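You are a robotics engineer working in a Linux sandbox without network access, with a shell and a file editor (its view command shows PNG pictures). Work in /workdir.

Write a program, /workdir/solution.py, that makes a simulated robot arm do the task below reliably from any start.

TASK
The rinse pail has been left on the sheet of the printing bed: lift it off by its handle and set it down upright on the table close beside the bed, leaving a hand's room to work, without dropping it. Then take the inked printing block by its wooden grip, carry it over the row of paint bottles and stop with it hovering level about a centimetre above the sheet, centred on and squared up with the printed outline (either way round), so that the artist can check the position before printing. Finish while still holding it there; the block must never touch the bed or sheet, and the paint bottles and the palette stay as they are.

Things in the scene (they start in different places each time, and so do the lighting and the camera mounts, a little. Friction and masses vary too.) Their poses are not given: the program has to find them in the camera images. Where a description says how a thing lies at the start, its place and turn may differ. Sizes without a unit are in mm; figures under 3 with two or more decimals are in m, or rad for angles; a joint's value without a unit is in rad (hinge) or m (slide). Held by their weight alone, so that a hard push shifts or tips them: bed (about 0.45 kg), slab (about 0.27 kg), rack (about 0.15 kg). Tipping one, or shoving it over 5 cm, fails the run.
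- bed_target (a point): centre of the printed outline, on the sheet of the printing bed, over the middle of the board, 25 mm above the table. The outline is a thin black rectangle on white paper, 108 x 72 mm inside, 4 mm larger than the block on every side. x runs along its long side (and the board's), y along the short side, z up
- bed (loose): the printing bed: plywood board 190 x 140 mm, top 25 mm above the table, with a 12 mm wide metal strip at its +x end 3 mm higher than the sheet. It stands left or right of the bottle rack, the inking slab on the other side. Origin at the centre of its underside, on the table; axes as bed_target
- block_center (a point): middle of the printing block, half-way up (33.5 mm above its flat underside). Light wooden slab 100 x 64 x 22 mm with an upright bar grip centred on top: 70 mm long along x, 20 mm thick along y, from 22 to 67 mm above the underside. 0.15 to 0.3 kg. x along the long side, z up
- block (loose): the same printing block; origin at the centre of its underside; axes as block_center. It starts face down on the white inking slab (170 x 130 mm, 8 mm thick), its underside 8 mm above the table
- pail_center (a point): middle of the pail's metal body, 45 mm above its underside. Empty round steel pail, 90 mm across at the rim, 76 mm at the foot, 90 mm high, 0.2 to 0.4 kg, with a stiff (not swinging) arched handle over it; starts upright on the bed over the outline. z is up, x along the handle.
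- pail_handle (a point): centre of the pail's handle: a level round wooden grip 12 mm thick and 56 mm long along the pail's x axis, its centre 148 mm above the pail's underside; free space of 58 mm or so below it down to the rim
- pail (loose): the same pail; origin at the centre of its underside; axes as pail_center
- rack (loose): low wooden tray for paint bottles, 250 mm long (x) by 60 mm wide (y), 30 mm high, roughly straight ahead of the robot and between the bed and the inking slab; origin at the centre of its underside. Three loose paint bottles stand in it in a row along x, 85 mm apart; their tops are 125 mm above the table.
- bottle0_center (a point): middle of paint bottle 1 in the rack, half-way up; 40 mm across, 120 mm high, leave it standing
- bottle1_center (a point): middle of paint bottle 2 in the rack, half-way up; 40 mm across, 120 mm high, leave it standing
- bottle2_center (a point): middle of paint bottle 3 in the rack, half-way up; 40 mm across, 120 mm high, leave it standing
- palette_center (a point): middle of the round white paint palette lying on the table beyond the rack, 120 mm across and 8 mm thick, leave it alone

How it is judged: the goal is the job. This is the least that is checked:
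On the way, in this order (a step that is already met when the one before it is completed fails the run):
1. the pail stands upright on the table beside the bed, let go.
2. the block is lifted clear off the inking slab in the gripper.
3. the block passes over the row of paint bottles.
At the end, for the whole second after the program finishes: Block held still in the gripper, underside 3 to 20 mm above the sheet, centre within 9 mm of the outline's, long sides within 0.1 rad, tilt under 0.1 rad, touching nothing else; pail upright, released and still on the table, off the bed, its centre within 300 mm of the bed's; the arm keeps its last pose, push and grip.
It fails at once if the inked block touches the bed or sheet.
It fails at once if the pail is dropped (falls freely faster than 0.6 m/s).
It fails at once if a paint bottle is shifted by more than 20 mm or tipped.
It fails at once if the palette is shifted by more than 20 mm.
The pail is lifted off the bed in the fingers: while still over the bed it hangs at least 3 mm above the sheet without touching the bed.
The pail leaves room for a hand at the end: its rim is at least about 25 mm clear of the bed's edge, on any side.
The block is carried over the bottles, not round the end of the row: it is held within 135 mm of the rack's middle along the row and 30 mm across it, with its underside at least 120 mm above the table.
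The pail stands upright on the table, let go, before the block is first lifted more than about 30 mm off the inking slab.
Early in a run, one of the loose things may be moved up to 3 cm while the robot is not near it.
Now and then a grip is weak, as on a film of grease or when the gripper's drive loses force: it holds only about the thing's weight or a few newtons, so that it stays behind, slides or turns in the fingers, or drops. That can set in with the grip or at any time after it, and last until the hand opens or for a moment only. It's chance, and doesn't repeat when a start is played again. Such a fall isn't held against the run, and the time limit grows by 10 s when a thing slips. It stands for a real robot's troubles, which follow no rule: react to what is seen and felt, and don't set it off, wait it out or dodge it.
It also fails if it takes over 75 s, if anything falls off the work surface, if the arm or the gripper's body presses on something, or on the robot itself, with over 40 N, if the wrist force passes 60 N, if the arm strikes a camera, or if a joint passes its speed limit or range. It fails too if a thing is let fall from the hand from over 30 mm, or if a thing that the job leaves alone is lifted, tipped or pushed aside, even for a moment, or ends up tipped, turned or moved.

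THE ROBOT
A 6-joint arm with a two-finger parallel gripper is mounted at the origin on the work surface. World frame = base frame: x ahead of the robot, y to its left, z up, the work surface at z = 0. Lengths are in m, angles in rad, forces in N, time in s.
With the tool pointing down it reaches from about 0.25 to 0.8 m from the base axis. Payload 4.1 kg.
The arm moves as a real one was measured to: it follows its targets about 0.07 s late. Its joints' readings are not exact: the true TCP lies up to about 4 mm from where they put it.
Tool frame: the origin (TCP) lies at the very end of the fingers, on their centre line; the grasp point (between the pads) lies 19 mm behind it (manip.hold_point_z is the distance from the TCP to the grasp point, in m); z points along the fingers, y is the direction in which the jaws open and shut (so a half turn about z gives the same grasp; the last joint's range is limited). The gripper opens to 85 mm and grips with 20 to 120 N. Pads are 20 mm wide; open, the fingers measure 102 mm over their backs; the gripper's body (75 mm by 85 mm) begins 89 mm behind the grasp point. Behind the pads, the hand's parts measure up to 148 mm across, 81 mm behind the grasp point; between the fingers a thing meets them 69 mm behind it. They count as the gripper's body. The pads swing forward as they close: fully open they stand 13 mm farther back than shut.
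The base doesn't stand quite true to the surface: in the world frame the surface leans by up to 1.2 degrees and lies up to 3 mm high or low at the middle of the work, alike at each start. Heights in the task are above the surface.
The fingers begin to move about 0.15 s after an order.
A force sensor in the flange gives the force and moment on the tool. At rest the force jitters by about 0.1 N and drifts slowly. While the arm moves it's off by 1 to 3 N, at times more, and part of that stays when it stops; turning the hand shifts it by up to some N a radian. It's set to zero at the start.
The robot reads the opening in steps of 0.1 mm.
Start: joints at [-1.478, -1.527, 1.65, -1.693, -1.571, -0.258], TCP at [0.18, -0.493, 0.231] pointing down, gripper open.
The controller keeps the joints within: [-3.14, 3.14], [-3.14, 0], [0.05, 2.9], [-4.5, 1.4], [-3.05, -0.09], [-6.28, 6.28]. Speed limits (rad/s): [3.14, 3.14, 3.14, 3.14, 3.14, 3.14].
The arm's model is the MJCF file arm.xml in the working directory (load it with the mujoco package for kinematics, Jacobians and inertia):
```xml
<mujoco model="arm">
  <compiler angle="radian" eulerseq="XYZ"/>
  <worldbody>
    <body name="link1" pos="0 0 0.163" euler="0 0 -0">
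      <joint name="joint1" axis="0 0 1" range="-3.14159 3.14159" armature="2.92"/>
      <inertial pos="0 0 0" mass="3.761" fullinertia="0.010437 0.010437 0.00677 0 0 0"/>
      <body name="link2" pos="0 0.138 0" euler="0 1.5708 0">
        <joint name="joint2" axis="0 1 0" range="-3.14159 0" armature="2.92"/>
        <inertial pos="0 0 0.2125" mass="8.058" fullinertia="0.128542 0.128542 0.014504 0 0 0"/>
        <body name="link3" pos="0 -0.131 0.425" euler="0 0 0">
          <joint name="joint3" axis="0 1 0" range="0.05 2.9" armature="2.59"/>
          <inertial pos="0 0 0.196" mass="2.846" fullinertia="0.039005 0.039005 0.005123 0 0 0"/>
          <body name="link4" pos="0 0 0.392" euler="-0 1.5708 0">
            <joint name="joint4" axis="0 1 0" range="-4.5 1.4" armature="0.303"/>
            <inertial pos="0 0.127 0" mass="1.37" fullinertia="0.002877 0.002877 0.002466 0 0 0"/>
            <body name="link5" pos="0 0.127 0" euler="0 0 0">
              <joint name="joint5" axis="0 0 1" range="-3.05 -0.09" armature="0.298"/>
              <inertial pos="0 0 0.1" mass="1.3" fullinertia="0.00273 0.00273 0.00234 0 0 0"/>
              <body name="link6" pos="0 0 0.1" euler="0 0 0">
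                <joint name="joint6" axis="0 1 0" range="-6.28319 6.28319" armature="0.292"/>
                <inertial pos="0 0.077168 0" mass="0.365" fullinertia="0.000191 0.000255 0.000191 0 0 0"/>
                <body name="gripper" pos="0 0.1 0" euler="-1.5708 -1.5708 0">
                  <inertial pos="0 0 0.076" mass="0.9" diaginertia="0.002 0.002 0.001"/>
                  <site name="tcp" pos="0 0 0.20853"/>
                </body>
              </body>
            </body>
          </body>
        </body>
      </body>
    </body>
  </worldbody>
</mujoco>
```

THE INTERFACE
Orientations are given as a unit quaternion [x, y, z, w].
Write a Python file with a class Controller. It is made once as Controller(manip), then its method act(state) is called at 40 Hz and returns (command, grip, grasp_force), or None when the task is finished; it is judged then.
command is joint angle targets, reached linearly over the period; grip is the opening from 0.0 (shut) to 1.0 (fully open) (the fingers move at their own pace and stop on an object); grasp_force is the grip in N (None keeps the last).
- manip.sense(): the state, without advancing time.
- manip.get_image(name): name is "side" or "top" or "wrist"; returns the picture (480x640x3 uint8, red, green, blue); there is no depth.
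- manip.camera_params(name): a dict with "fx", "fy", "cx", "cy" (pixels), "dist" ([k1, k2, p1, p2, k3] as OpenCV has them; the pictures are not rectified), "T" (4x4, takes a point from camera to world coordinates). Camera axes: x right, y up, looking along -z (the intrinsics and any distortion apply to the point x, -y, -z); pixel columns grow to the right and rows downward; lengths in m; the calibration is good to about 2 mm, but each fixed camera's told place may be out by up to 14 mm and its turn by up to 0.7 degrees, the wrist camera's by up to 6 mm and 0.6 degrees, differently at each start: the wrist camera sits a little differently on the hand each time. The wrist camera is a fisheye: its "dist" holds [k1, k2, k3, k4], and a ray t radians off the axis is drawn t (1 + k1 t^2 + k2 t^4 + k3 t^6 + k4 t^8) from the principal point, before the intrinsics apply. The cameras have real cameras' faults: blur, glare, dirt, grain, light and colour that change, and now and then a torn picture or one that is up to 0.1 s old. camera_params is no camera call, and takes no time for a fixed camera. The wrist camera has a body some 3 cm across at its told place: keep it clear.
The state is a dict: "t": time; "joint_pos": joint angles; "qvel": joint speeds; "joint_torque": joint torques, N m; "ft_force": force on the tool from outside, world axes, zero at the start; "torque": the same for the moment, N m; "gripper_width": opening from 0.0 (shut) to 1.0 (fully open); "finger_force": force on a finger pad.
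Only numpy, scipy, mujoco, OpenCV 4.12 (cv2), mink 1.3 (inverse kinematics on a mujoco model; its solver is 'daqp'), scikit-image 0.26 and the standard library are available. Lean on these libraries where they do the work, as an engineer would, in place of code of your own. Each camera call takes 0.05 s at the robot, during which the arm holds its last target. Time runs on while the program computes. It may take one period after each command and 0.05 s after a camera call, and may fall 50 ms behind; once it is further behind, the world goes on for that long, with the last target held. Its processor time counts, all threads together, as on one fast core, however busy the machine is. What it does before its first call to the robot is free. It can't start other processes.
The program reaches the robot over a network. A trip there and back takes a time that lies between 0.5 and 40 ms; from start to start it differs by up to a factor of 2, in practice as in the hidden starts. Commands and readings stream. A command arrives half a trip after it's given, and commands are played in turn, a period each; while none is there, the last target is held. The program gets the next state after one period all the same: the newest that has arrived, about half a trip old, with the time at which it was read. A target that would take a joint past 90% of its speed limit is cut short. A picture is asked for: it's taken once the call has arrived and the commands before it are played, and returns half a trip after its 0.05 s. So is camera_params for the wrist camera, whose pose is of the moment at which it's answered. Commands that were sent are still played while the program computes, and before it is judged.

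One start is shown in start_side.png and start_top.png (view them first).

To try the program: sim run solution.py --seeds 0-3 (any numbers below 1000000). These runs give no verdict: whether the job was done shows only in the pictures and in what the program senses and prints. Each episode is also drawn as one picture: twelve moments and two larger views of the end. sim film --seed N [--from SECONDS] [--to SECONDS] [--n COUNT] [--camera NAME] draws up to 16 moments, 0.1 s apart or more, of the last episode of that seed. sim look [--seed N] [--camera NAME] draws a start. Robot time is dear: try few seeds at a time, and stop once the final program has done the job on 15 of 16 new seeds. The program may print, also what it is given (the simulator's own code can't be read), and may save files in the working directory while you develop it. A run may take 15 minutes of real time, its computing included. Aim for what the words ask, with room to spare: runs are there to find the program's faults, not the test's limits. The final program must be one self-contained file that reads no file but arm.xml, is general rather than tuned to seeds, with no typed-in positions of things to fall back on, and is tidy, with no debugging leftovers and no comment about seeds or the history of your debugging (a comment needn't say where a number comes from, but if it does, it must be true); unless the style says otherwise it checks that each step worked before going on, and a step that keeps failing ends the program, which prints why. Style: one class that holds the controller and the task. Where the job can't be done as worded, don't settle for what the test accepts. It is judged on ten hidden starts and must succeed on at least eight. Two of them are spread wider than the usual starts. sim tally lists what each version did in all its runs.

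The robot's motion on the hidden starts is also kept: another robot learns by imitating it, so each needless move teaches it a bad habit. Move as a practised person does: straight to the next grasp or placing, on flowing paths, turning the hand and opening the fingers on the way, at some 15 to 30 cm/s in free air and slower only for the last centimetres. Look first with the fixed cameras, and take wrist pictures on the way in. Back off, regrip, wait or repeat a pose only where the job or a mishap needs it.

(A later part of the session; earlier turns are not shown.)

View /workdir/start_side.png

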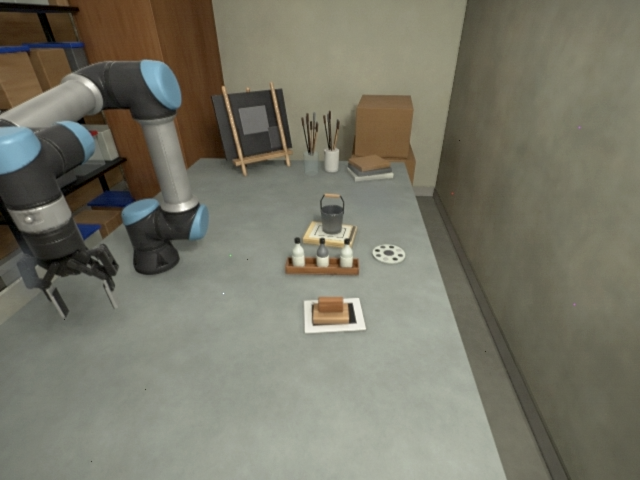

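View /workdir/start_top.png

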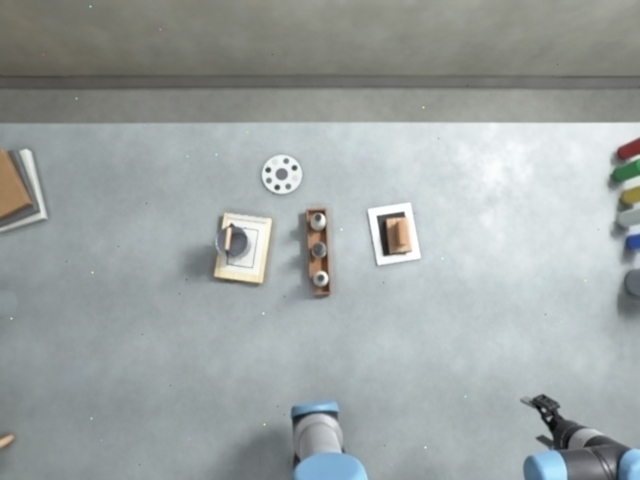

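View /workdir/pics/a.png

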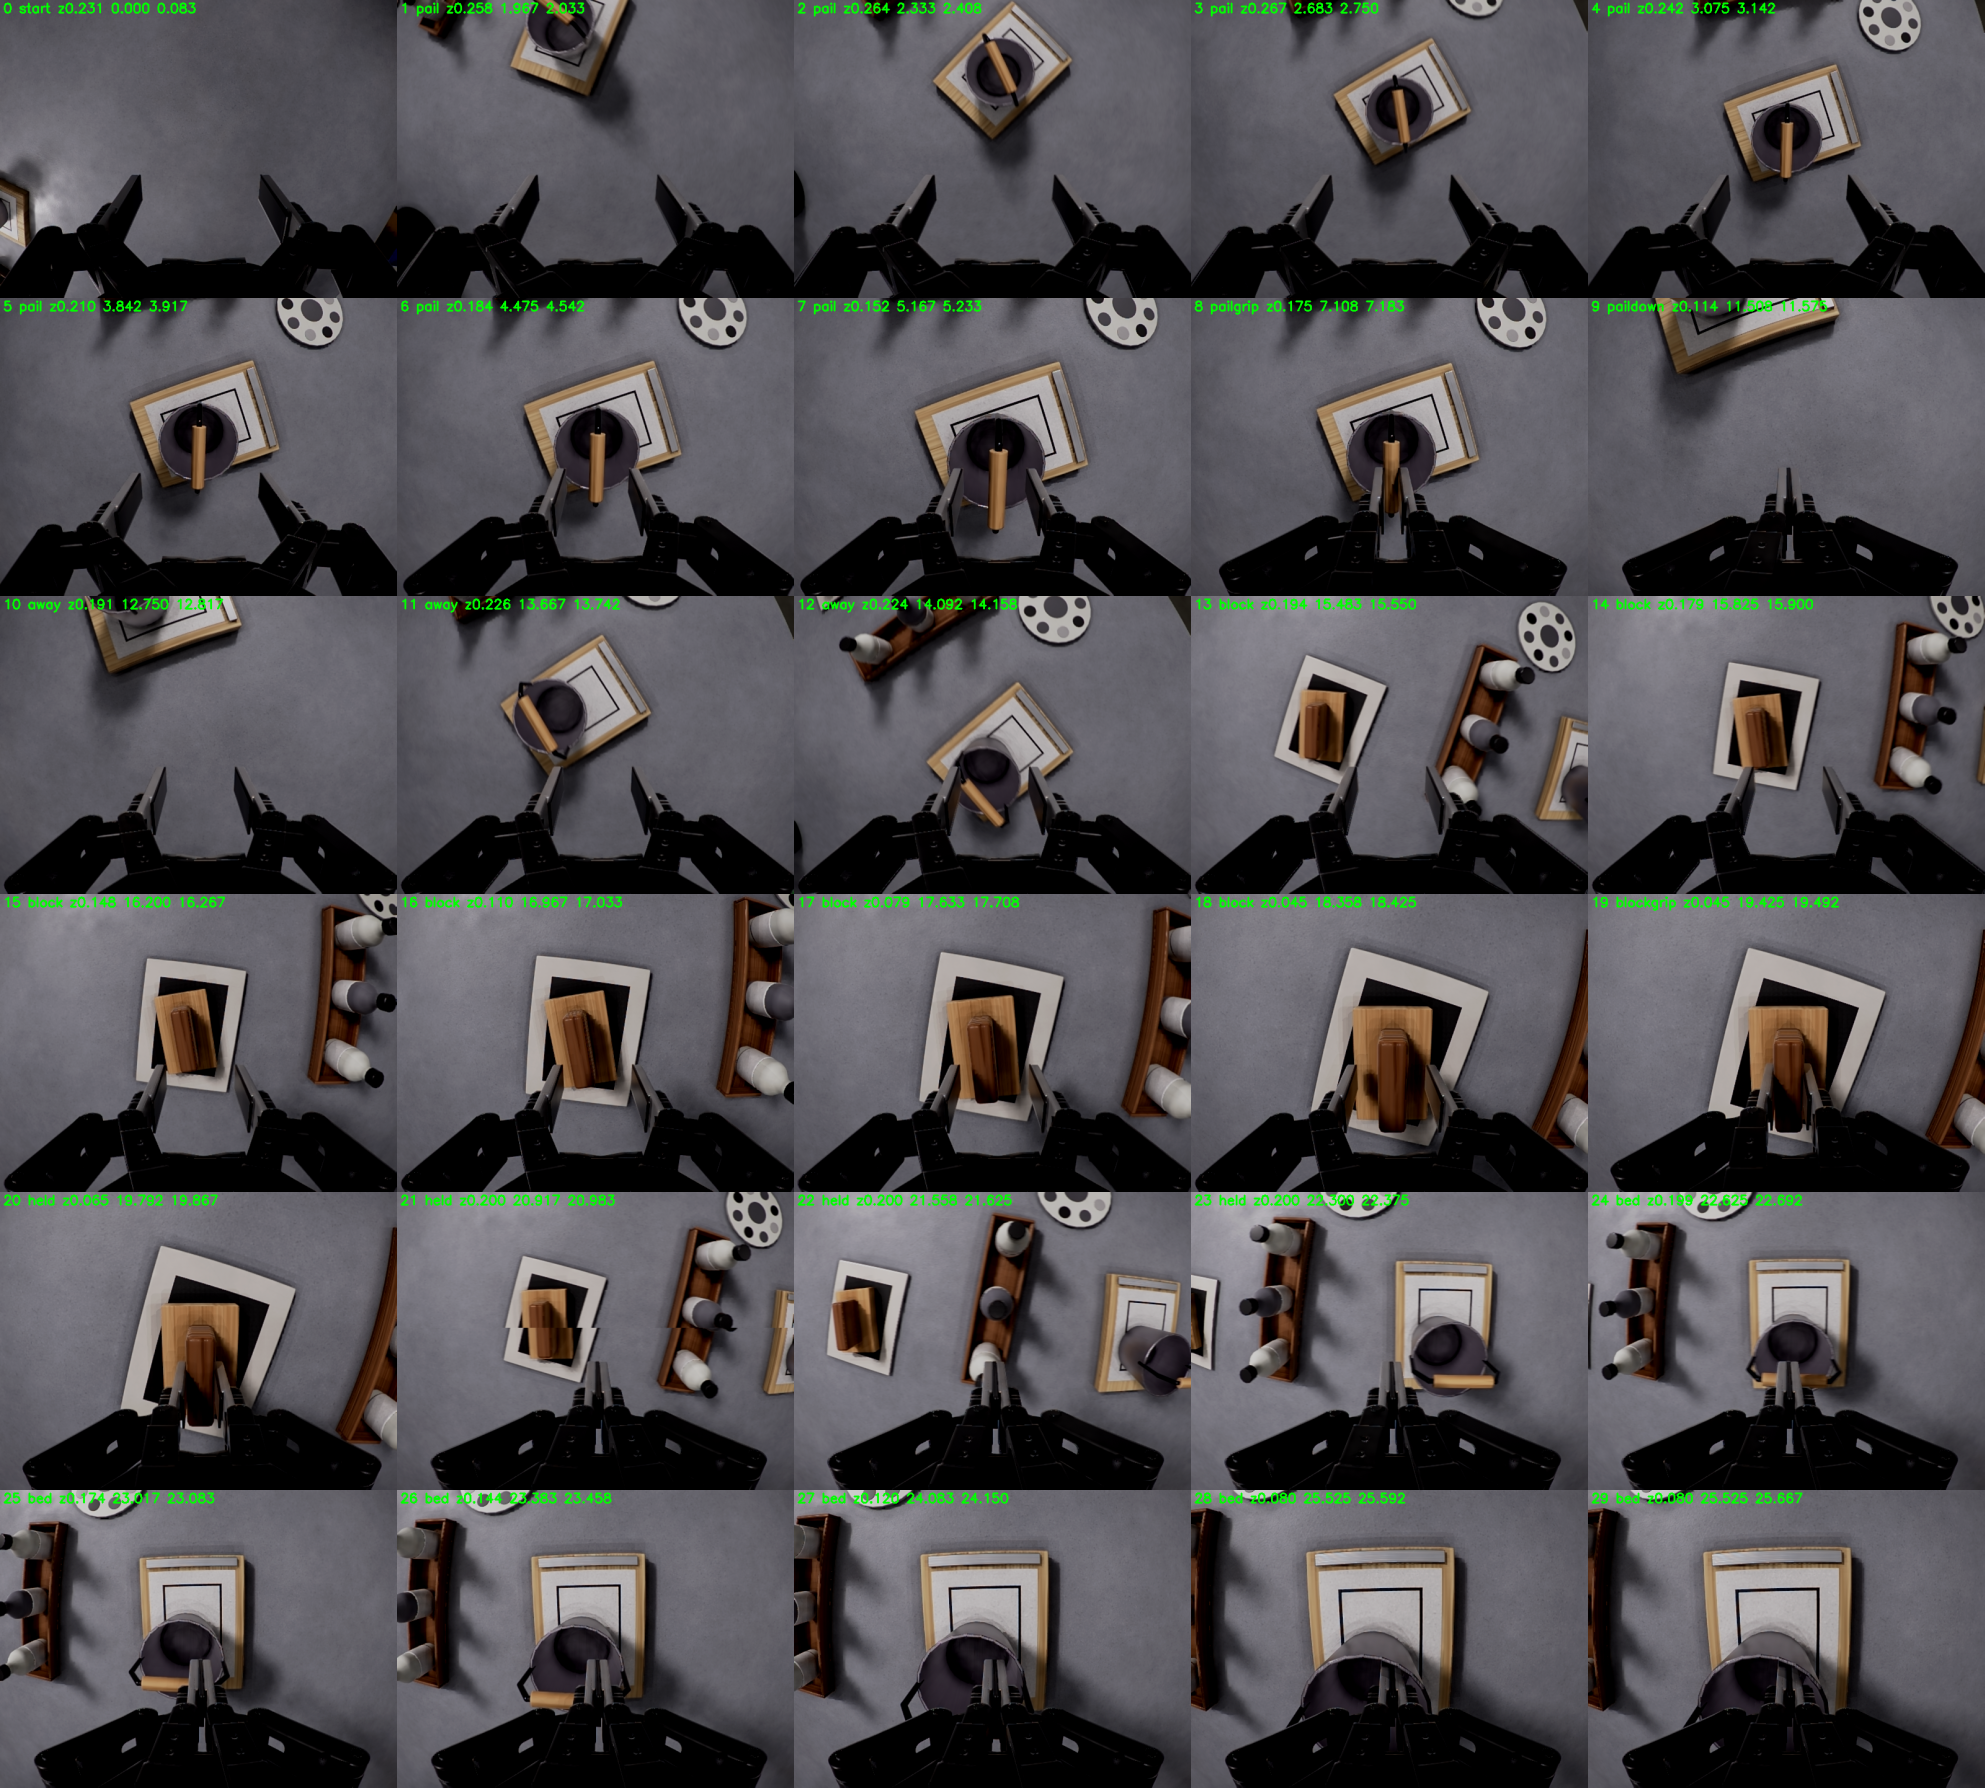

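```bash
cd /workdir; cat > dev/v4.py <<'E'
import pickle,cv2,numpy as np
R=[]
for f in (5478,5480,5481):
    d=pickle.load(open(f'data/fly_{f}.pkl','rb'))
    R.append(np.hstack([cv2.resize(d['pics'][i]['img'][90:400,200:440],None,fx=2,fy=2,interpolation=cv2.INTER_CUBIC) for i in (6,17,22,28)]))
cv2.imwrite('pics/a.png',np.vstack(R)[...,::-1])
E
python dev/v4.py
```

View /workdir/pics/a.png

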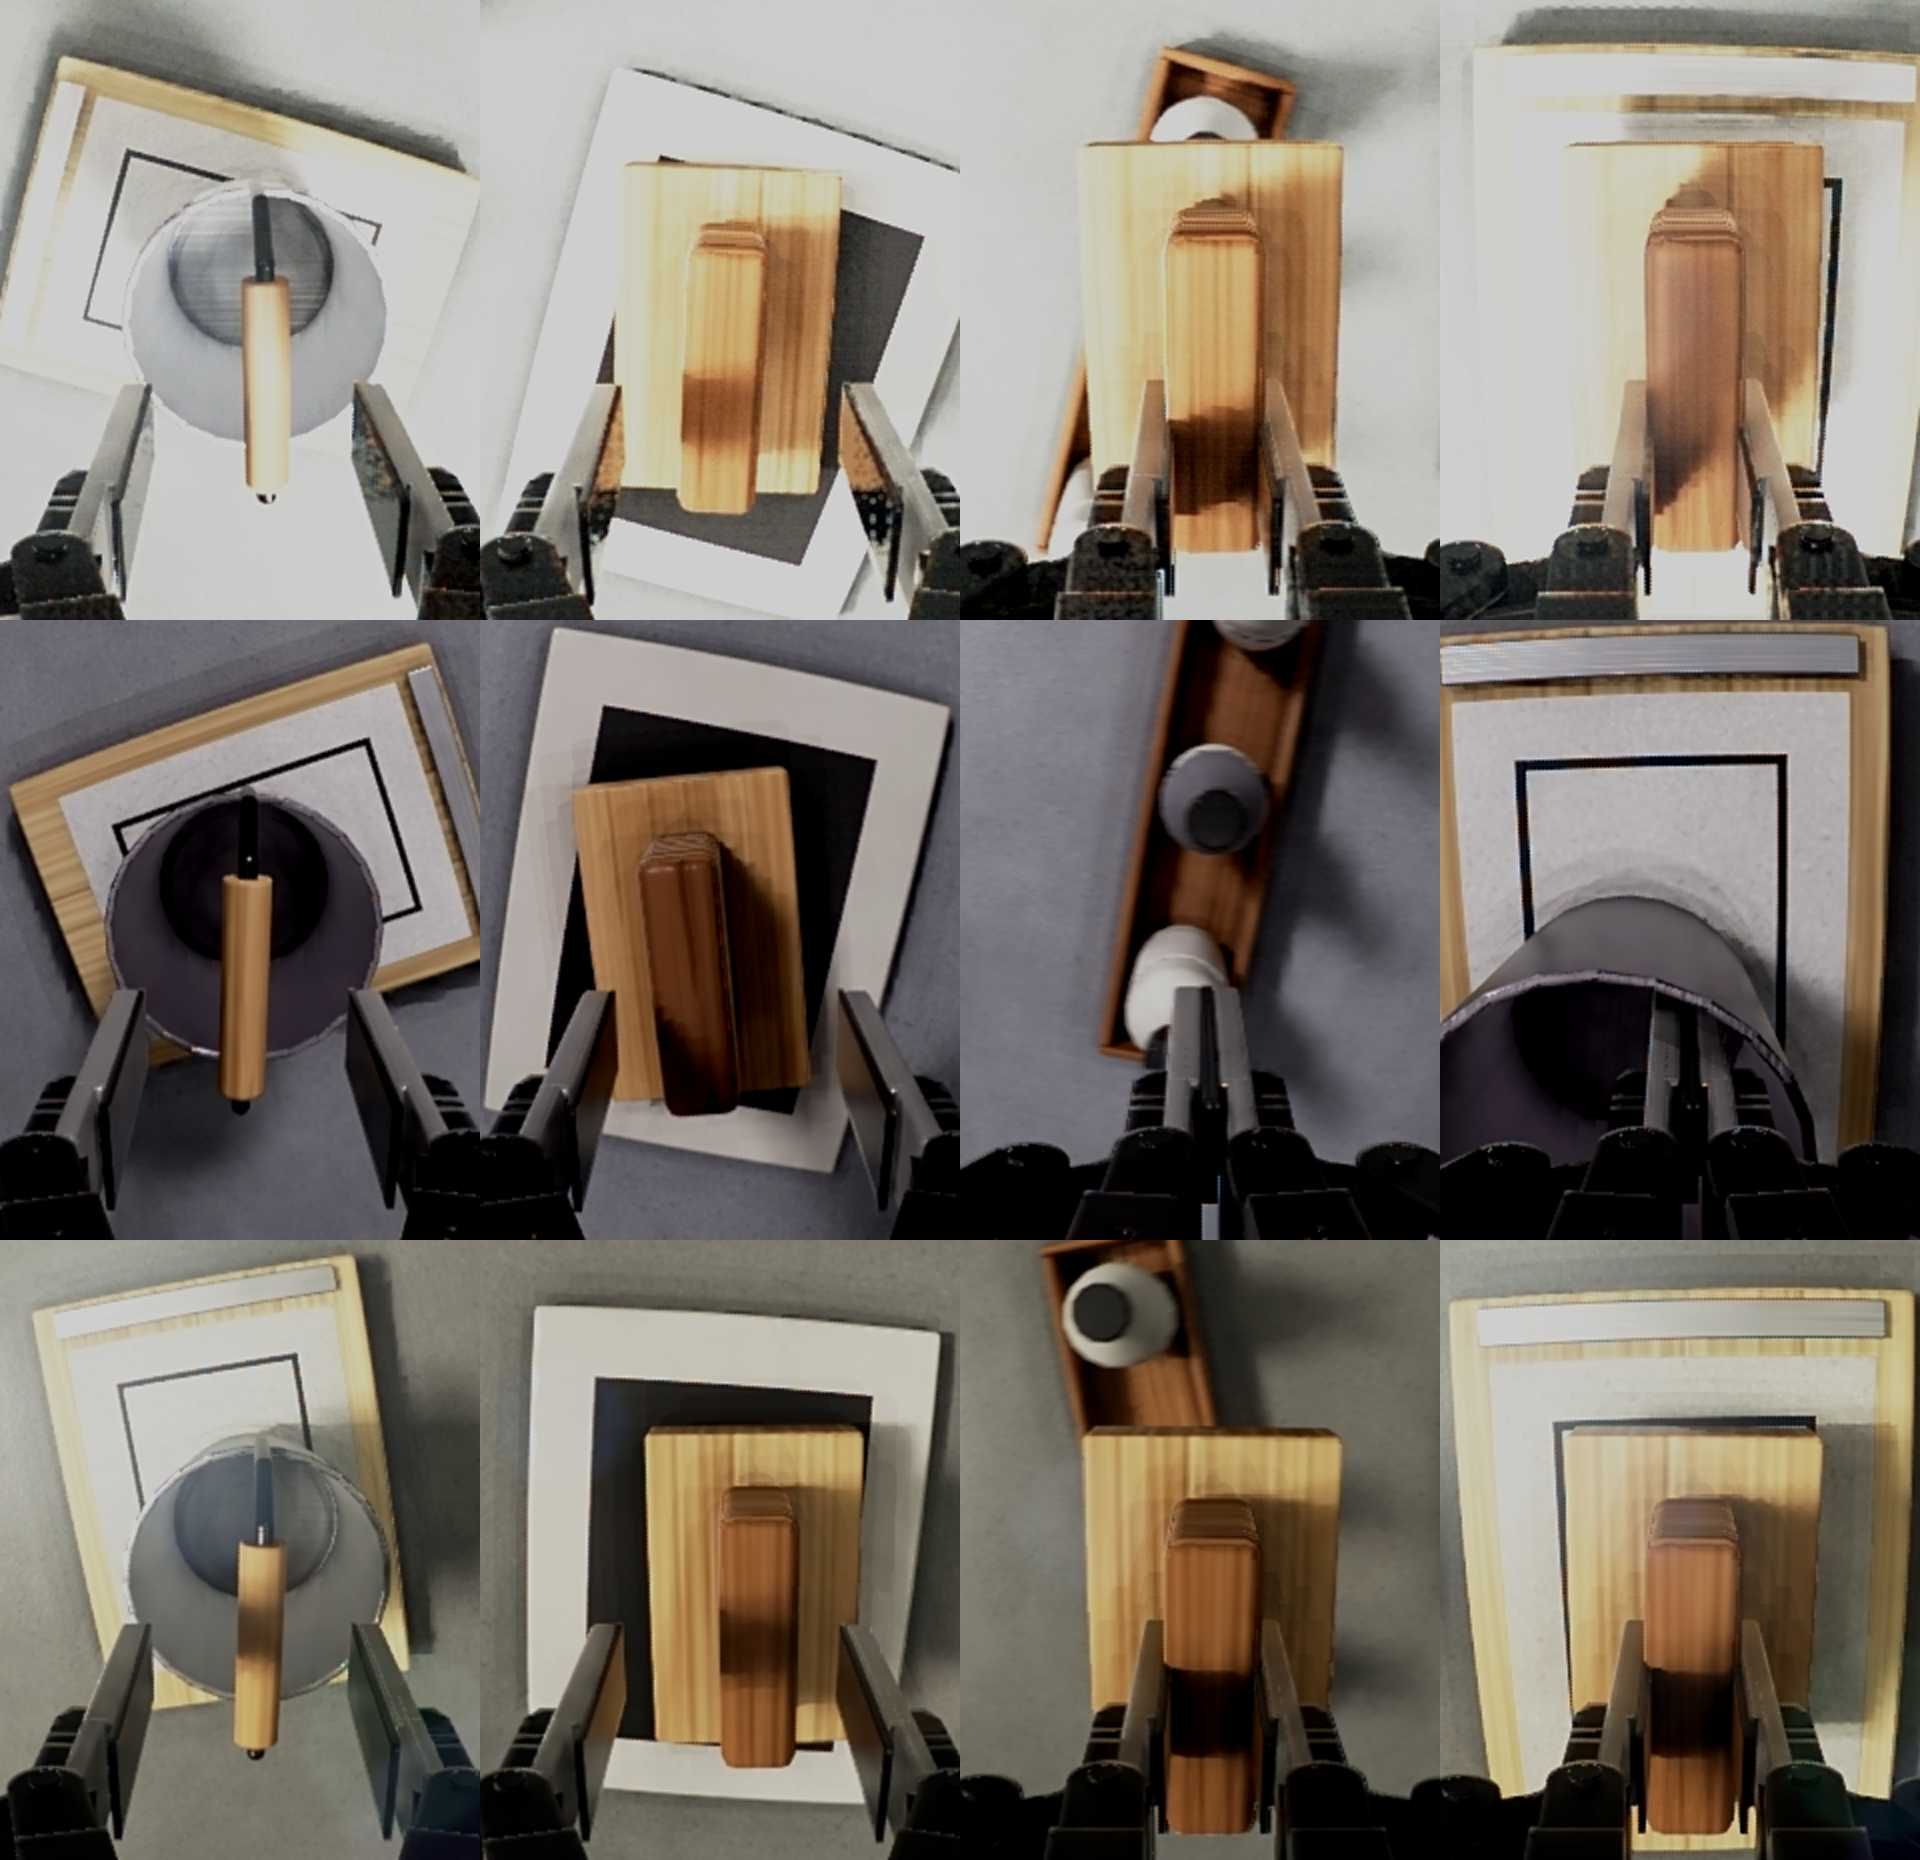

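```bash
cd /workdir; cat > dev/vis.py <<'E'
from collections import deque
from itertools import product
from types import SimpleNamespace

import cv2
import mink
import mujoco
import numpy as np
from scipy.interpolate import CubicHermiteSpline
from scipy.spatial.transform import Rotation


def box(x, y, z):
    """Corners of a box, given its extent on each axis."""
    return np.array(list(product(x, y, z)), float)


def plate(half_x, half_y, *heights):
    """Corners of a centred rectangle at each of the given heights."""
    return box((-half_x, half_x), (-half_y, half_y), heights)


def ring(radius, height):
    turn = np.linspace(0, 2 * np.pi, 24, endpoint=False)
    return np.c_[radius * np.cos(turn), radius * np.sin(turn), np.full(24, height)]


def frame(position, yaw=0.0):
    pose = np.eye(4)
    pose[:2, :2] = [[np.cos(yaw), -np.sin(yaw)], [np.sin(yaw), np.cos(yaw)]]
    pose[:3, 3] = position
    return pose


def apply(pose, points):
    return points @ pose[:3, :3].T + pose[:3, 3]


def nudge(pose, step):
    """Shift a pose by step[:3] and turn it about its own origin by step[3:]."""
    moved = pose.copy()
    moved[:3, :3] = Rotation.from_rotvec(step[3:]).as_matrix() @ pose[:3, :3]
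    moved[:3, 3] += step[:3]
    return moved


def heading(pose):
    return np.arctan2(pose[1, 0], pose[0, 0])


def either_way(yaw, near):
    """The yaw, give or take half turns, that lies closest to another."""
    return near + (yaw - near + np.pi / 2) % np.pi - np.pi / 2


def spread(*sigmas):
    return np.diag(np.square(sigmas))


HANDLE = np.vstack([ring(0.006, x)[::2, [2, 0, 1]] for x in (-0.028, 0.028)]) + [0, 0, 0.148]
PAIL_BODY = np.vstack([ring(0.038, 0), ring(0.046, 0.09)])
BLOCK_BASE = plate(0.05, 0.032, 0, 0.022)
BLOCK_GRIP = plate(0.035, 0.01, 0.022, 0.066)
PAIL_EDGES = [(HANDLE, "wood", []), (ring(0.045, 0.09), "any", [HANDLE])]
BLOCK_EDGES = [(BLOCK_BASE, "wood", [BLOCK_GRIP]), (BLOCK_GRIP, "any", [])]
BED_EDGES = [(plate(0.05525, 0.03725, 0.025), "line", []), (plate(0.075, 0.055, 0.025), "paper", []),
             (plate(0.095, 0.07, 0, 0.025), "wood", [])]


class V:
    @staticmethod
    def rays(view, points):
        """Where points fall on the picture plane of an ideal pinhole camera."""
        local = (points - view.pose[:3, 3]) @ view.pose[:3, :3] * [1, -1, -1]
        return local[..., :2] / np.maximum(local[..., 2:], 1e-3)

    @classmethod
    def project(cls, view, points):
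        lens, rays = view.lens, cls.rays(view, points)
        radius = np.linalg.norm(rays, axis=-1, keepdims=True) + 1e-9
        k = lens["dist"]
        if len(k) == 4:
            angle = np.arctan(radius)
            scale = angle * np.polyval([*k[::-1], 1], angle ** 2) / radius
        else:
            scale = np.polyval([k[4], k[1], k[0], 1], radius ** 2)
        return rays * scale * [lens["fx"], lens["fy"]] + [lens["cx"], lens["cy"]]

    @staticmethod
    def sample(view, pixels):
        return cv2.remap(view.image, pixels.astype(np.float32), None, cv2.INTER_LINEAR,
                         borderMode=cv2.BORDER_REPLICATE)

    @staticmethod
    def develop(image):
        """Smooth a picture and balance its colours so that the table is grey."""
        grey = np.median(image[::8, ::8].reshape(-1, 3), axis=0) + 5
        return cv2.GaussianBlur(image.astype(np.float32), (3, 3), 0.6) * np.float32(grey.mean() / grey)

    @classmethod
    def silhouette(cls, view, corners):
        hull = cv2.convexHull(cls.rays(view, corners).astype(np.float32), returnPoints=False)
        return corners[hull.ravel()]

    @classmethod
    def covered(cls, view, points, solids):
        """Which points fall within, or next to, the silhouette of any convex solid."""
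        rays, hidden = cls.rays(view, points), np.zeros(len(points), bool)
        for solid in solids:
            hull = cls.rays(view, cls.silhouette(view, solid))
            sides = np.roll(hull, -1, axis=0) - hull
            outward = sides[:, ::-1] * [1, -1] / (np.linalg.norm(sides, axis=1, keepdims=True) + 1e-9)
            hidden |= (rays @ outward.T - (hull * outward).sum(1) < 0.008).all(1)
        return hidden

    @classmethod
    def contour(cls, view, edges, pose, solids):
        """Visible points along a model's edges: place, pixel, outward normal and kind."""
        points, tangents, kinds = [], [], []
        for corners, kind, in_front in edges:
            path = apply(pose, corners)
            if kind != "dark":
                path = cls.silhouette(view, path)
                path = np.vstack([path, path[:1]])
            steps = np.diff(path, axis=0)
            run = np.r_[0, np.cumsum(np.linalg.norm(np.diff(cls.project(view, path), axis=0), axis=1))]
            at = np.interp(np.arange(2, run[-1], max(4, run[-1] / 120)), run, np.arange(len(path)))
            side = at.astype(int)
            along = path[side] + (at - side)[:, None] * steps[side]
            free = ~cls.covered(view, along, [apply(pose, solid) for solid in in_front])
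            points.append(along[free])
            tangents.append(steps[side][free])
            kinds += [kind] * free.sum()
        points, tangents, kinds = np.vstack(points), np.vstack(tangents), np.array(kinds)
        pixels = cls.project(view, points)
        normals = (cls.project(view, points + 0.01 * tangents) - pixels)[:, ::-1] * [1, -1]
        normals /= np.linalg.norm(normals, axis=1, keepdims=True) + 1e-12
        seen = ((pixels > 8) & (pixels < np.array(view.image.shape[1::-1]) - 8)).all(1)
        seen &= ~cls.covered(view, points, solids)
        return points[seen], pixels[seen], normals[seen], kinds[seen]

    @classmethod
    def edge_offsets(cls, view, pixels, normals, kinds, reach):
        """How far out along each normal the picture shows its edge, and how clearly (0 to 1)."""
        offsets = np.arange(-reach - 5, reach + 6)
        across = pixels[:, None] + offsets[:, None] * normals[:, None]
        sideways = (normals[:, ::-1] * [1, -1])[:, None]
        colour = sum(cls.sample(view, across + shift * sideways) for shift in (-1.3, 0, 1.3)) / 3
        light = colour.mean(2)
        change = colour[:, 5:-3] - colour[:, 3:-5]
        warming = change[..., 0] - change[..., 2]
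        dip = np.minimum(light[:, 8:], light[:, :-8]) - (light[:, 3:-5] + 2 * light[:, 4:-4] + light[:, 5:-3]) / 4
        responses = {"dark": change.mean(2), "wood": -warming, "paper": warming, "line": dip,
                     "any": np.linalg.norm(change, axis=2) / 2}
        response = np.select([(kinds == kind)[:, None] for kind in responses], list(responses.values()))
        response /= light.mean(1, keepdims=True) + 15
        offsets = offsets[4:-4]
        middle = response[:, 1:-1]
        peaks = (middle >= response[:, :-2]) & (middle > response[:, 2:])
        best = np.argmax(middle * peaks * (1 - 0.5 * (offsets[1:-1] / reach) ** 2), axis=1)
        rows = np.arange(len(best))
        before, top, after = (response[rows, best + i] for i in range(3))
        fraction = np.clip(0.5 * (after - before) / np.maximum(2 * top - before - after, 1e-6), -0.5, 0.5)
        return offsets[best + 1] + fraction, np.clip((top - 0.025) / 0.08, 0, 1) * peaks[rows, best]

    @classmethod
    def fit(cls, view, edges, pose, prior, solids=(), reaches=(12, 6, 3)):
        """Pull a model onto the picture's edges.

        Returns the step from the given pose, its covariance, and the share of the
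        visible edges that the picture bears out.
        """
        step, stiffness = np.zeros(6), np.linalg.inv(prior)
        for reach in reaches:
            now = nudge(pose, step)
            points, pixels, normals, kinds = cls.contour(view, edges, now, solids)
            if len(points) < 25:
                return step, prior, 0.0
            offsets, clarity = cls.edge_offsets(view, pixels, normals, kinds, reach)
            slope = ((cls.project(view, points + 1e-4 * np.eye(3)[:, None]) - pixels) * normals).sum(2).T / 1e-4
            jacobian = np.c_[slope, np.cross(points - now[:3, 3], slope)]
            change = np.zeros(6)
            for scale in np.geomspace(reach, 1.0, 6):
                weights = 0.3 * clarity / (1 + ((offsets - jacobian @ change) / scale) ** 2) ** 2
                information = jacobian.T * weights @ jacobian + stiffness
                change = np.linalg.solve(information, jacobian.T @ (weights * offsets) - stiffness @ step)
            step = step + change
        agree = (np.abs(offsets - jacobian @ change) < 1.3) & (clarity > 0.2)
        cls.dbg = (pixels, normals, offsets, agree, kinds, offsets - jacobian @ change)
        return step, np.linalg.inv(information), agree.mean()

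    @staticmethod
    def hand_solids(width):
        """Rough shapes of the fingers and palm in the tool frame, at an opening in metres."""
        tip, inner = -0.013 * (width / 0.085) ** 2, width / 2
        solids = [box((-0.025, 0.025), (-0.09, 0.09), (-0.11, tip - 0.07))]
        for side in (-1, 1):
            solids.append(box((-0.011, 0.011), (side * inner, side * (inner + 0.008)), (-0.08, tip)))
            solids.append(box((-0.011, 0.011), (side * inner, side * (inner + 0.02)), (-0.08, tip - 0.036)))
            solids.append(box((-0.017, 0.017), (side * inner, side * (inner + 0.05)), (-0.09, tip - 0.052)))
        return solids


def finger_edges(hx=.0105,yi=.0427,yo=.0495,zt=-.013):
    right = np.array([[-hx, yi, -0.055], [-hx, yi, zt], [hx, yi, zt], [hx, yo, zt], [hx, yo, -0.042]])
    return [(right, "dark", []), (right[::-1] * [1, -1, 1], "dark", [])]
E
cat > dev/t2.py <<'E'
import sys;sys.path.insert(0,'dev')
from vis import *
import pickle,glob,time
np.set_printoptions(precision=2,suppress=True,linewidth=150)
m=mujoco.MjModel.from_xml_path('arm.xml');dd=mujoco.MjData(m)
def fk(q):
    dd.qpos[:]=q;mujoco.mj_kinematics(m,dd);T=np.eye(4);T[:3,:3]=dd.site_xmat[0].reshape(3,3);T[:3,3]=dd.site_xpos[0];return T
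def calib(img,lens,mount,**k):
    v=SimpleNamespace(image=V.develop(img),lens=lens,pose=mount);o=frame(mount[:3,3])
    E=[(c-mount[:3,3],a,b) for c,a,b in finger_edges(**k)]
    s,C,q=V.fit(v,E,o,spread(*[.003]*3,*[.005]*3),reaches=(20,8,3))
    return o@np.linalg.inv(nudge(o,s))@mount,s,q
def draw(img):
    I=cv2.resize(img,None,fx=2,fy=2,interpolation=cv2.INTER_CUBIC);px,n,o,a,k,r=V.dbg
    for p,g in zip(px+n*(o-r)[:,None],a): cv2.circle(I,tuple(np.int32(p*2+1)),1,(0,255,0) if g else (255,0,0),-1)
    return I
def tile(A,n):
    A=A+[A[0]*0]*(-len(A)%n);return np.vstack([np.hstack(A[i:i+n]) for i in range(0,len(A),n)])[...,::-1]
if __name__=='__main__':
  A=[];S=[];R=[]
  for f in sorted(glob.glob('data/cap*')):
    d=pickle.load(open(f,'rb'));mount=np.linalg.inv(fk(d['st']['joint_pos']))@d['wrist_p']['T']
    for img in d['wrist']:
        t=time.time();M,s,q=calib(img,d['wrist_p'],mount);print(s*1e3,round(q,2),round(time.time()-t,3),(M@np.linalg.inv(mount))[:3,3]*1e3);S.append(s)
    A.append(draw(img)[520:800,320:960])
  print(np.mean(S,0)*1e3);cv2.imwrite('pics/a.png',tile(A,3))
E
python dev/t2.py
```

View /workdir/pics/a.png

```text
[-0.71 -0.74 -3.6  -0.97 -1.31  1.23] 0.79 0.007 [0.96 0.64 3.7 ]
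[-0.71 -0.73 -3.61 -0.96 -1.31  1.22] 0.79 0.005 [0.96 0.64 3.7 ]
[-5.16  0.3  -0.11 -1.08 -2.39  1.43] 0.61 0.006 [ 5.61 -0.41  0.27]
[-5.16  0.3  -0.11 -1.08 -2.39  1.43] 0.61 0.005 [ 5.61 -0.41  0.27]
[-3.4  -4.15 -1.51  3.45 -2.06 -1.11] 0.63 0.006 [3.78 4.73 1.62]
[-3.4  -4.16 -1.5   3.43 -2.06 -1.07] 0.63 0.005 [3.79 4.73 1.62]
[-3.78  0.51 -2.86 -1.42 -2.73  0.46] 0.71 0.006 [ 4.31 -0.75  3.05]
[-3.77  0.5  -2.87 -1.46 -2.73  0.53] 0.71 0.005 [ 4.29 -0.75  3.06]
[ 0.05 -0.74  3.18  0.2   0.37 -0.58] 0.63 0.007 [-0.12  0.73 -3.2 ]
[ 0.05 -0.74  3.18  0.2   0.37 -0.58] 0.63 0.005 [-0.12  0.73 -3.21]
[ 2.91  0.5   1.24 -2.39  1.41  2.98] 0.62 0.006 [-3.17 -0.73 -1.34]
[ 2.9   0.5   1.25 -2.38  1.4   2.95] 0.62 0.005 [-3.16 -0.72 -1.35]
[-1.41  0.97 -4.77  0.19 -1.84 -1.53] 0.61 0.007 [ 1.77 -1.04  4.9 ]
[-1.39  0.97 -4.77  0.16 -1.82 -1.4 ] 0.61 0.005 [ 1.74 -1.04  4.9 ]
[-1.43 -2.02 -2.34  1.01 -1.28 -0.33] 0.61 0.006 [1.67 2.18 2.42]
[-1.43 -2.01 -2.33  1.01 -1.28 -0.34] 0.61 0.005 [1.67 2.18 2.42]
[-2.11 -2.15 -2.26  2.05 -1.8  -0.25] 0.69 0.006 [2.46 2.52 2.38]
[-2.11 -2.15 -2.26  2.04 -1.79 -0.25] 0.69 0.006 [2.45 2.52 2.38]
[-0.89  1.52 -2.22 -1.39 -1.05 -0.19] 0.61 0.007 [ 1.09 -1.8   2.29]
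[-0.88  1.53 -2.22 -1.4  -1.04 -0.17] 0.61 0.005 [ 1.08 -1.81  2.3 ]
[-4.22 -4.14  1.83  2.82 -1.63 -0.55] 0.6 0.006 [ 4.52  4.63 -1.74]
[-4.22 -4.15  1.83  2.82 -1.63 -0.54] 0.6 0.005 [ 4.52  4.63 -1.74]
[-4.91  1.42  0.84  0.13 -2.49 -1.04] 0.65 0.007 [ 5.38 -1.46 -0.67]
[-4.9   1.42  0.83  0.17 -2.48 -1.08] 0.65 0.005 [ 5.37 -1.46 -0.67]
[-2.09 -0.73 -1.05  0.21 -1.4   0.05]
```

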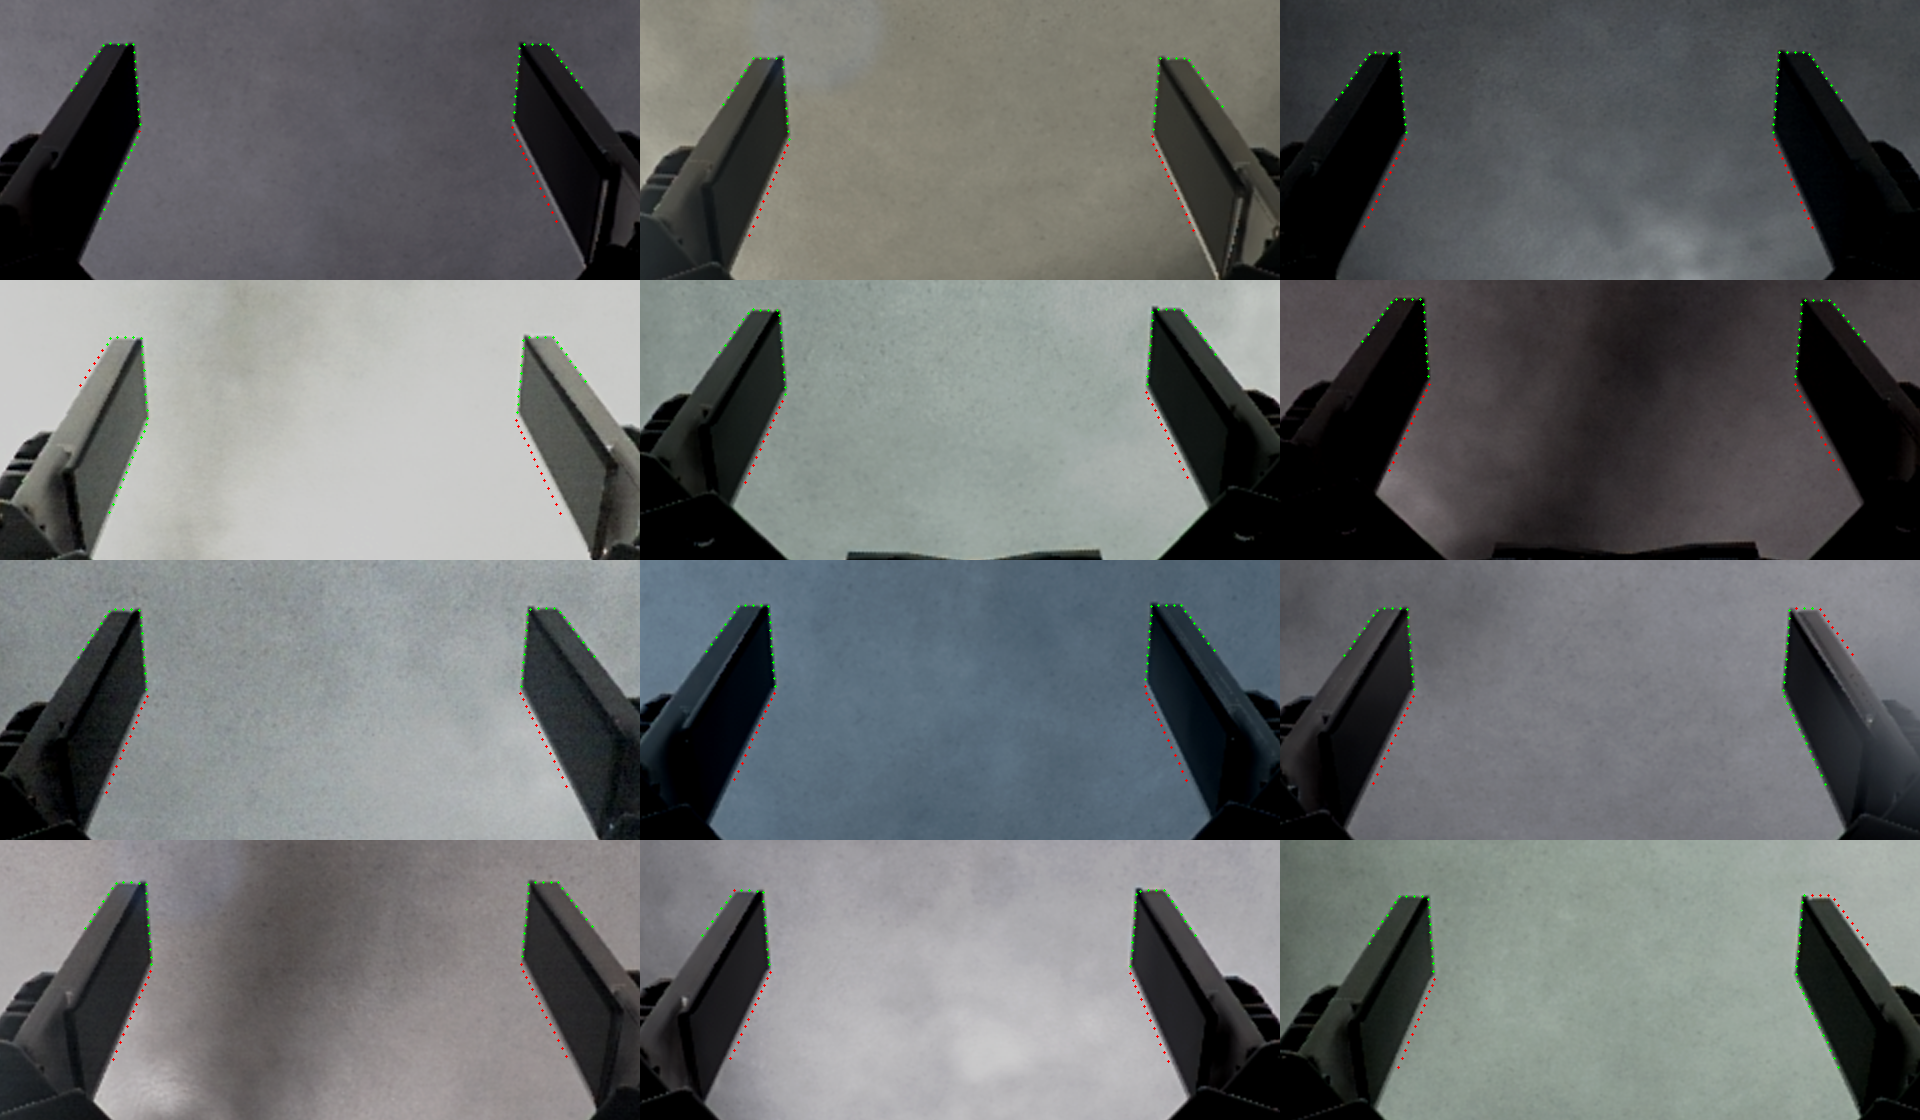

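```bash
cd /workdir; cat > dev/t3.py <<'E'
import sys;sys.path.insert(0,'dev')
from t2 import *
D=[pickle.load(open(f,'rb')) for f in sorted(glob.glob('data/cap*'))]
for hx in (.009,.0095,.01,.011):
 for yi in (.0425,.043):
  for th in (.006,.0065,.007,.0075):
    Q=[];S=[]
    for d in D:
        mount=np.linalg.inv(fk(d['st']['joint_pos']))@d['wrist_p']['T']
        M,s,q=calib(d['wrist'][0],d['wrist_p'],mount,hx=hx,yi=yi,yo=yi+th);Q.append((q,np.minimum(abs(V.dbg[5]),2).mean()));S.append(s)
    print(hx,yi,th,np.mean(Q,0),np.mean(S,0)*1e3,np.linalg.norm(np.array(S)[:,:3],axis=1).max()*1e3)
print((D[0]['wrist'][0]!=D[0]['wrist'][1]).mean())
E
python dev/t3.py
```

```text
0.009 0.0425 0.006 [0.8  0.69] [-0.87 -0.62 -1.62  0.72 -0.26 -0.3 ] 5.299327390103954
0.009 0.0425 0.0065 [0.95 0.49] [-0.85 -0.66 -1.62  0.59 -0.22 -0.24] 5.419024525712664
0.009 0.0425 0.007 [0.99 0.37] [-1.15 -0.65 -1.3   0.5  -0.24 -0.07] 5.388707192777379
0.009 0.0425 0.0075 [0.92 0.41] [-1.39 -0.63 -1.1   0.42 -0.57  0.03] 5.51040383838486
0.009 0.043 0.006 [0.75 0.79] [-1.6  -0.64  0.25  0.53 -0.24 -0.09] 6.403962936952202
0.009 0.043 0.0065 [0.89 0.59] [-1.53 -0.66  0.21  0.52 -0.24 -0.21] 6.394349157955449
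0.009 0.043 0.007 [0.96 0.45] [-1.88 -0.64  0.45  0.55 -0.15 -0.15] 6.6497349450296825
0.009 0.043 0.0075 [0.92 0.41] [-2.24 -0.62  0.58  0.44 -0.5   0.01] 6.742287361811544
0.0095 0.0425 0.006 [0.97 0.35] [-0.72 -0.62 -1.96  0.76 -0.78 -0.31] 5.694421371973897
0.0095 0.0425 0.0065 [1.   0.22] [-0.88 -0.65 -1.86  0.58 -0.94 -0.18] 5.736011176245167
0.0095 0.0425 0.007 [0.99 0.33] [-1.09 -0.66 -1.67  0.52 -1.01 -0.14] 5.577617003756077
0.0095 0.0425 0.0075 [0.85 0.54] [-1.05 -0.65 -1.75  0.56 -1.06 -0.24] 5.579505665301038
0.0095 0.043 0.006 [0.94 0.43] [-1.61 -0.59 -0.01  0.82 -0.57 -0.36] 6.252579138049982
0.0095 0.043 0.0065 [1.   0.25] [-1.7  -0.63  0.07  0.66 -0.66 -0.25] 6.33567196863035
0.0095 0.043 0.007 [1.   0.25] [-1.92 -0.64  0.26  0.58 -0.76 -0.24] 6.526236315388797
0.0095 0.043 0.0075 [0.92 0.46] [-1.98 -0.61  0.31  0.62 -0.83 -0.23] 6.501738454259043
0.01 0.0425 0.006 [0.91 0.4 ] [-0.59 -0.69 -2.    0.38 -1.12  0.07] 5.624128905903931
0.01 0.0425 0.0065 [0.93 0.51] [-0.98 -0.73 -1.99  0.1  -1.46  0.32] 5.733749421540966
0.01 0.0425 0.007 [0.84 0.69] [-1.27 -0.75 -1.85  0.06 -1.34  0.25] 5.658650793427882
0.01 0.0425 0.0075 [0.68 0.84] [-1.01 -0.75 -2.03  0.04 -1.37  0.23] 5.735892321127397
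0.01 0.043 0.006 [0.94 0.35] [-1.4  -0.64 -0.22  0.58 -1.04 -0.16] 5.871339033904434
0.01 0.043 0.0065 [0.95 0.39] [-1.71 -0.68 -0.17  0.3  -1.36  0.14] 6.075974371919815
0.01 0.043 0.007 [0.91 0.57] [-1.95 -0.69 -0.02  0.27 -1.31  0.07] 6.176524507320162
0.01 0.043 0.0075 [0.72 0.76] [-1.77 -0.69 -0.17  0.26 -1.33  0.03] 5.963942221917656
0.011 0.0425 0.006 [0.57 0.98] [-1.39 -0.73 -1.89  0.08 -1.3   0.47] 5.616061637671414
0.011 0.0425 0.0065 [0.6  0.89] [-2.17 -0.72 -1.88  0.26 -1.6   0.17] 5.931351100259016
0.011 0.0425 0.007 [0.58 0.93] [-2.6  -0.68 -1.57  0.41 -1.38 -0.  ] 6.2974376114431605
0.011 0.0425 0.0075 [0.55 1.03] [-2.62 -0.65 -1.43  0.43 -1.29  0.29] 6.296206530651012
0.011 0.043 0.006 [0.63 0.92] [-1.9  -0.77 -0.01 -0.24 -1.15  0.8 ] 6.453823296092194
0.011 0.043 0.0065 [0.62 0.9 ] [-2.77 -0.67 -0.08  0.45 -1.58 -0.11] 6.959143588788753
0.011 0.043 0.007 [0.6  0.93] [-3.2  -0.65  0.2   0.56 -1.38 -0.26] 7.446621698441847
0.011 0.043 0.0075 [0.56 1.04] [-3.12 -0.67  0.3   0.4  -1.24  0.09] 6.445397870403157
0.2583062065972222
```

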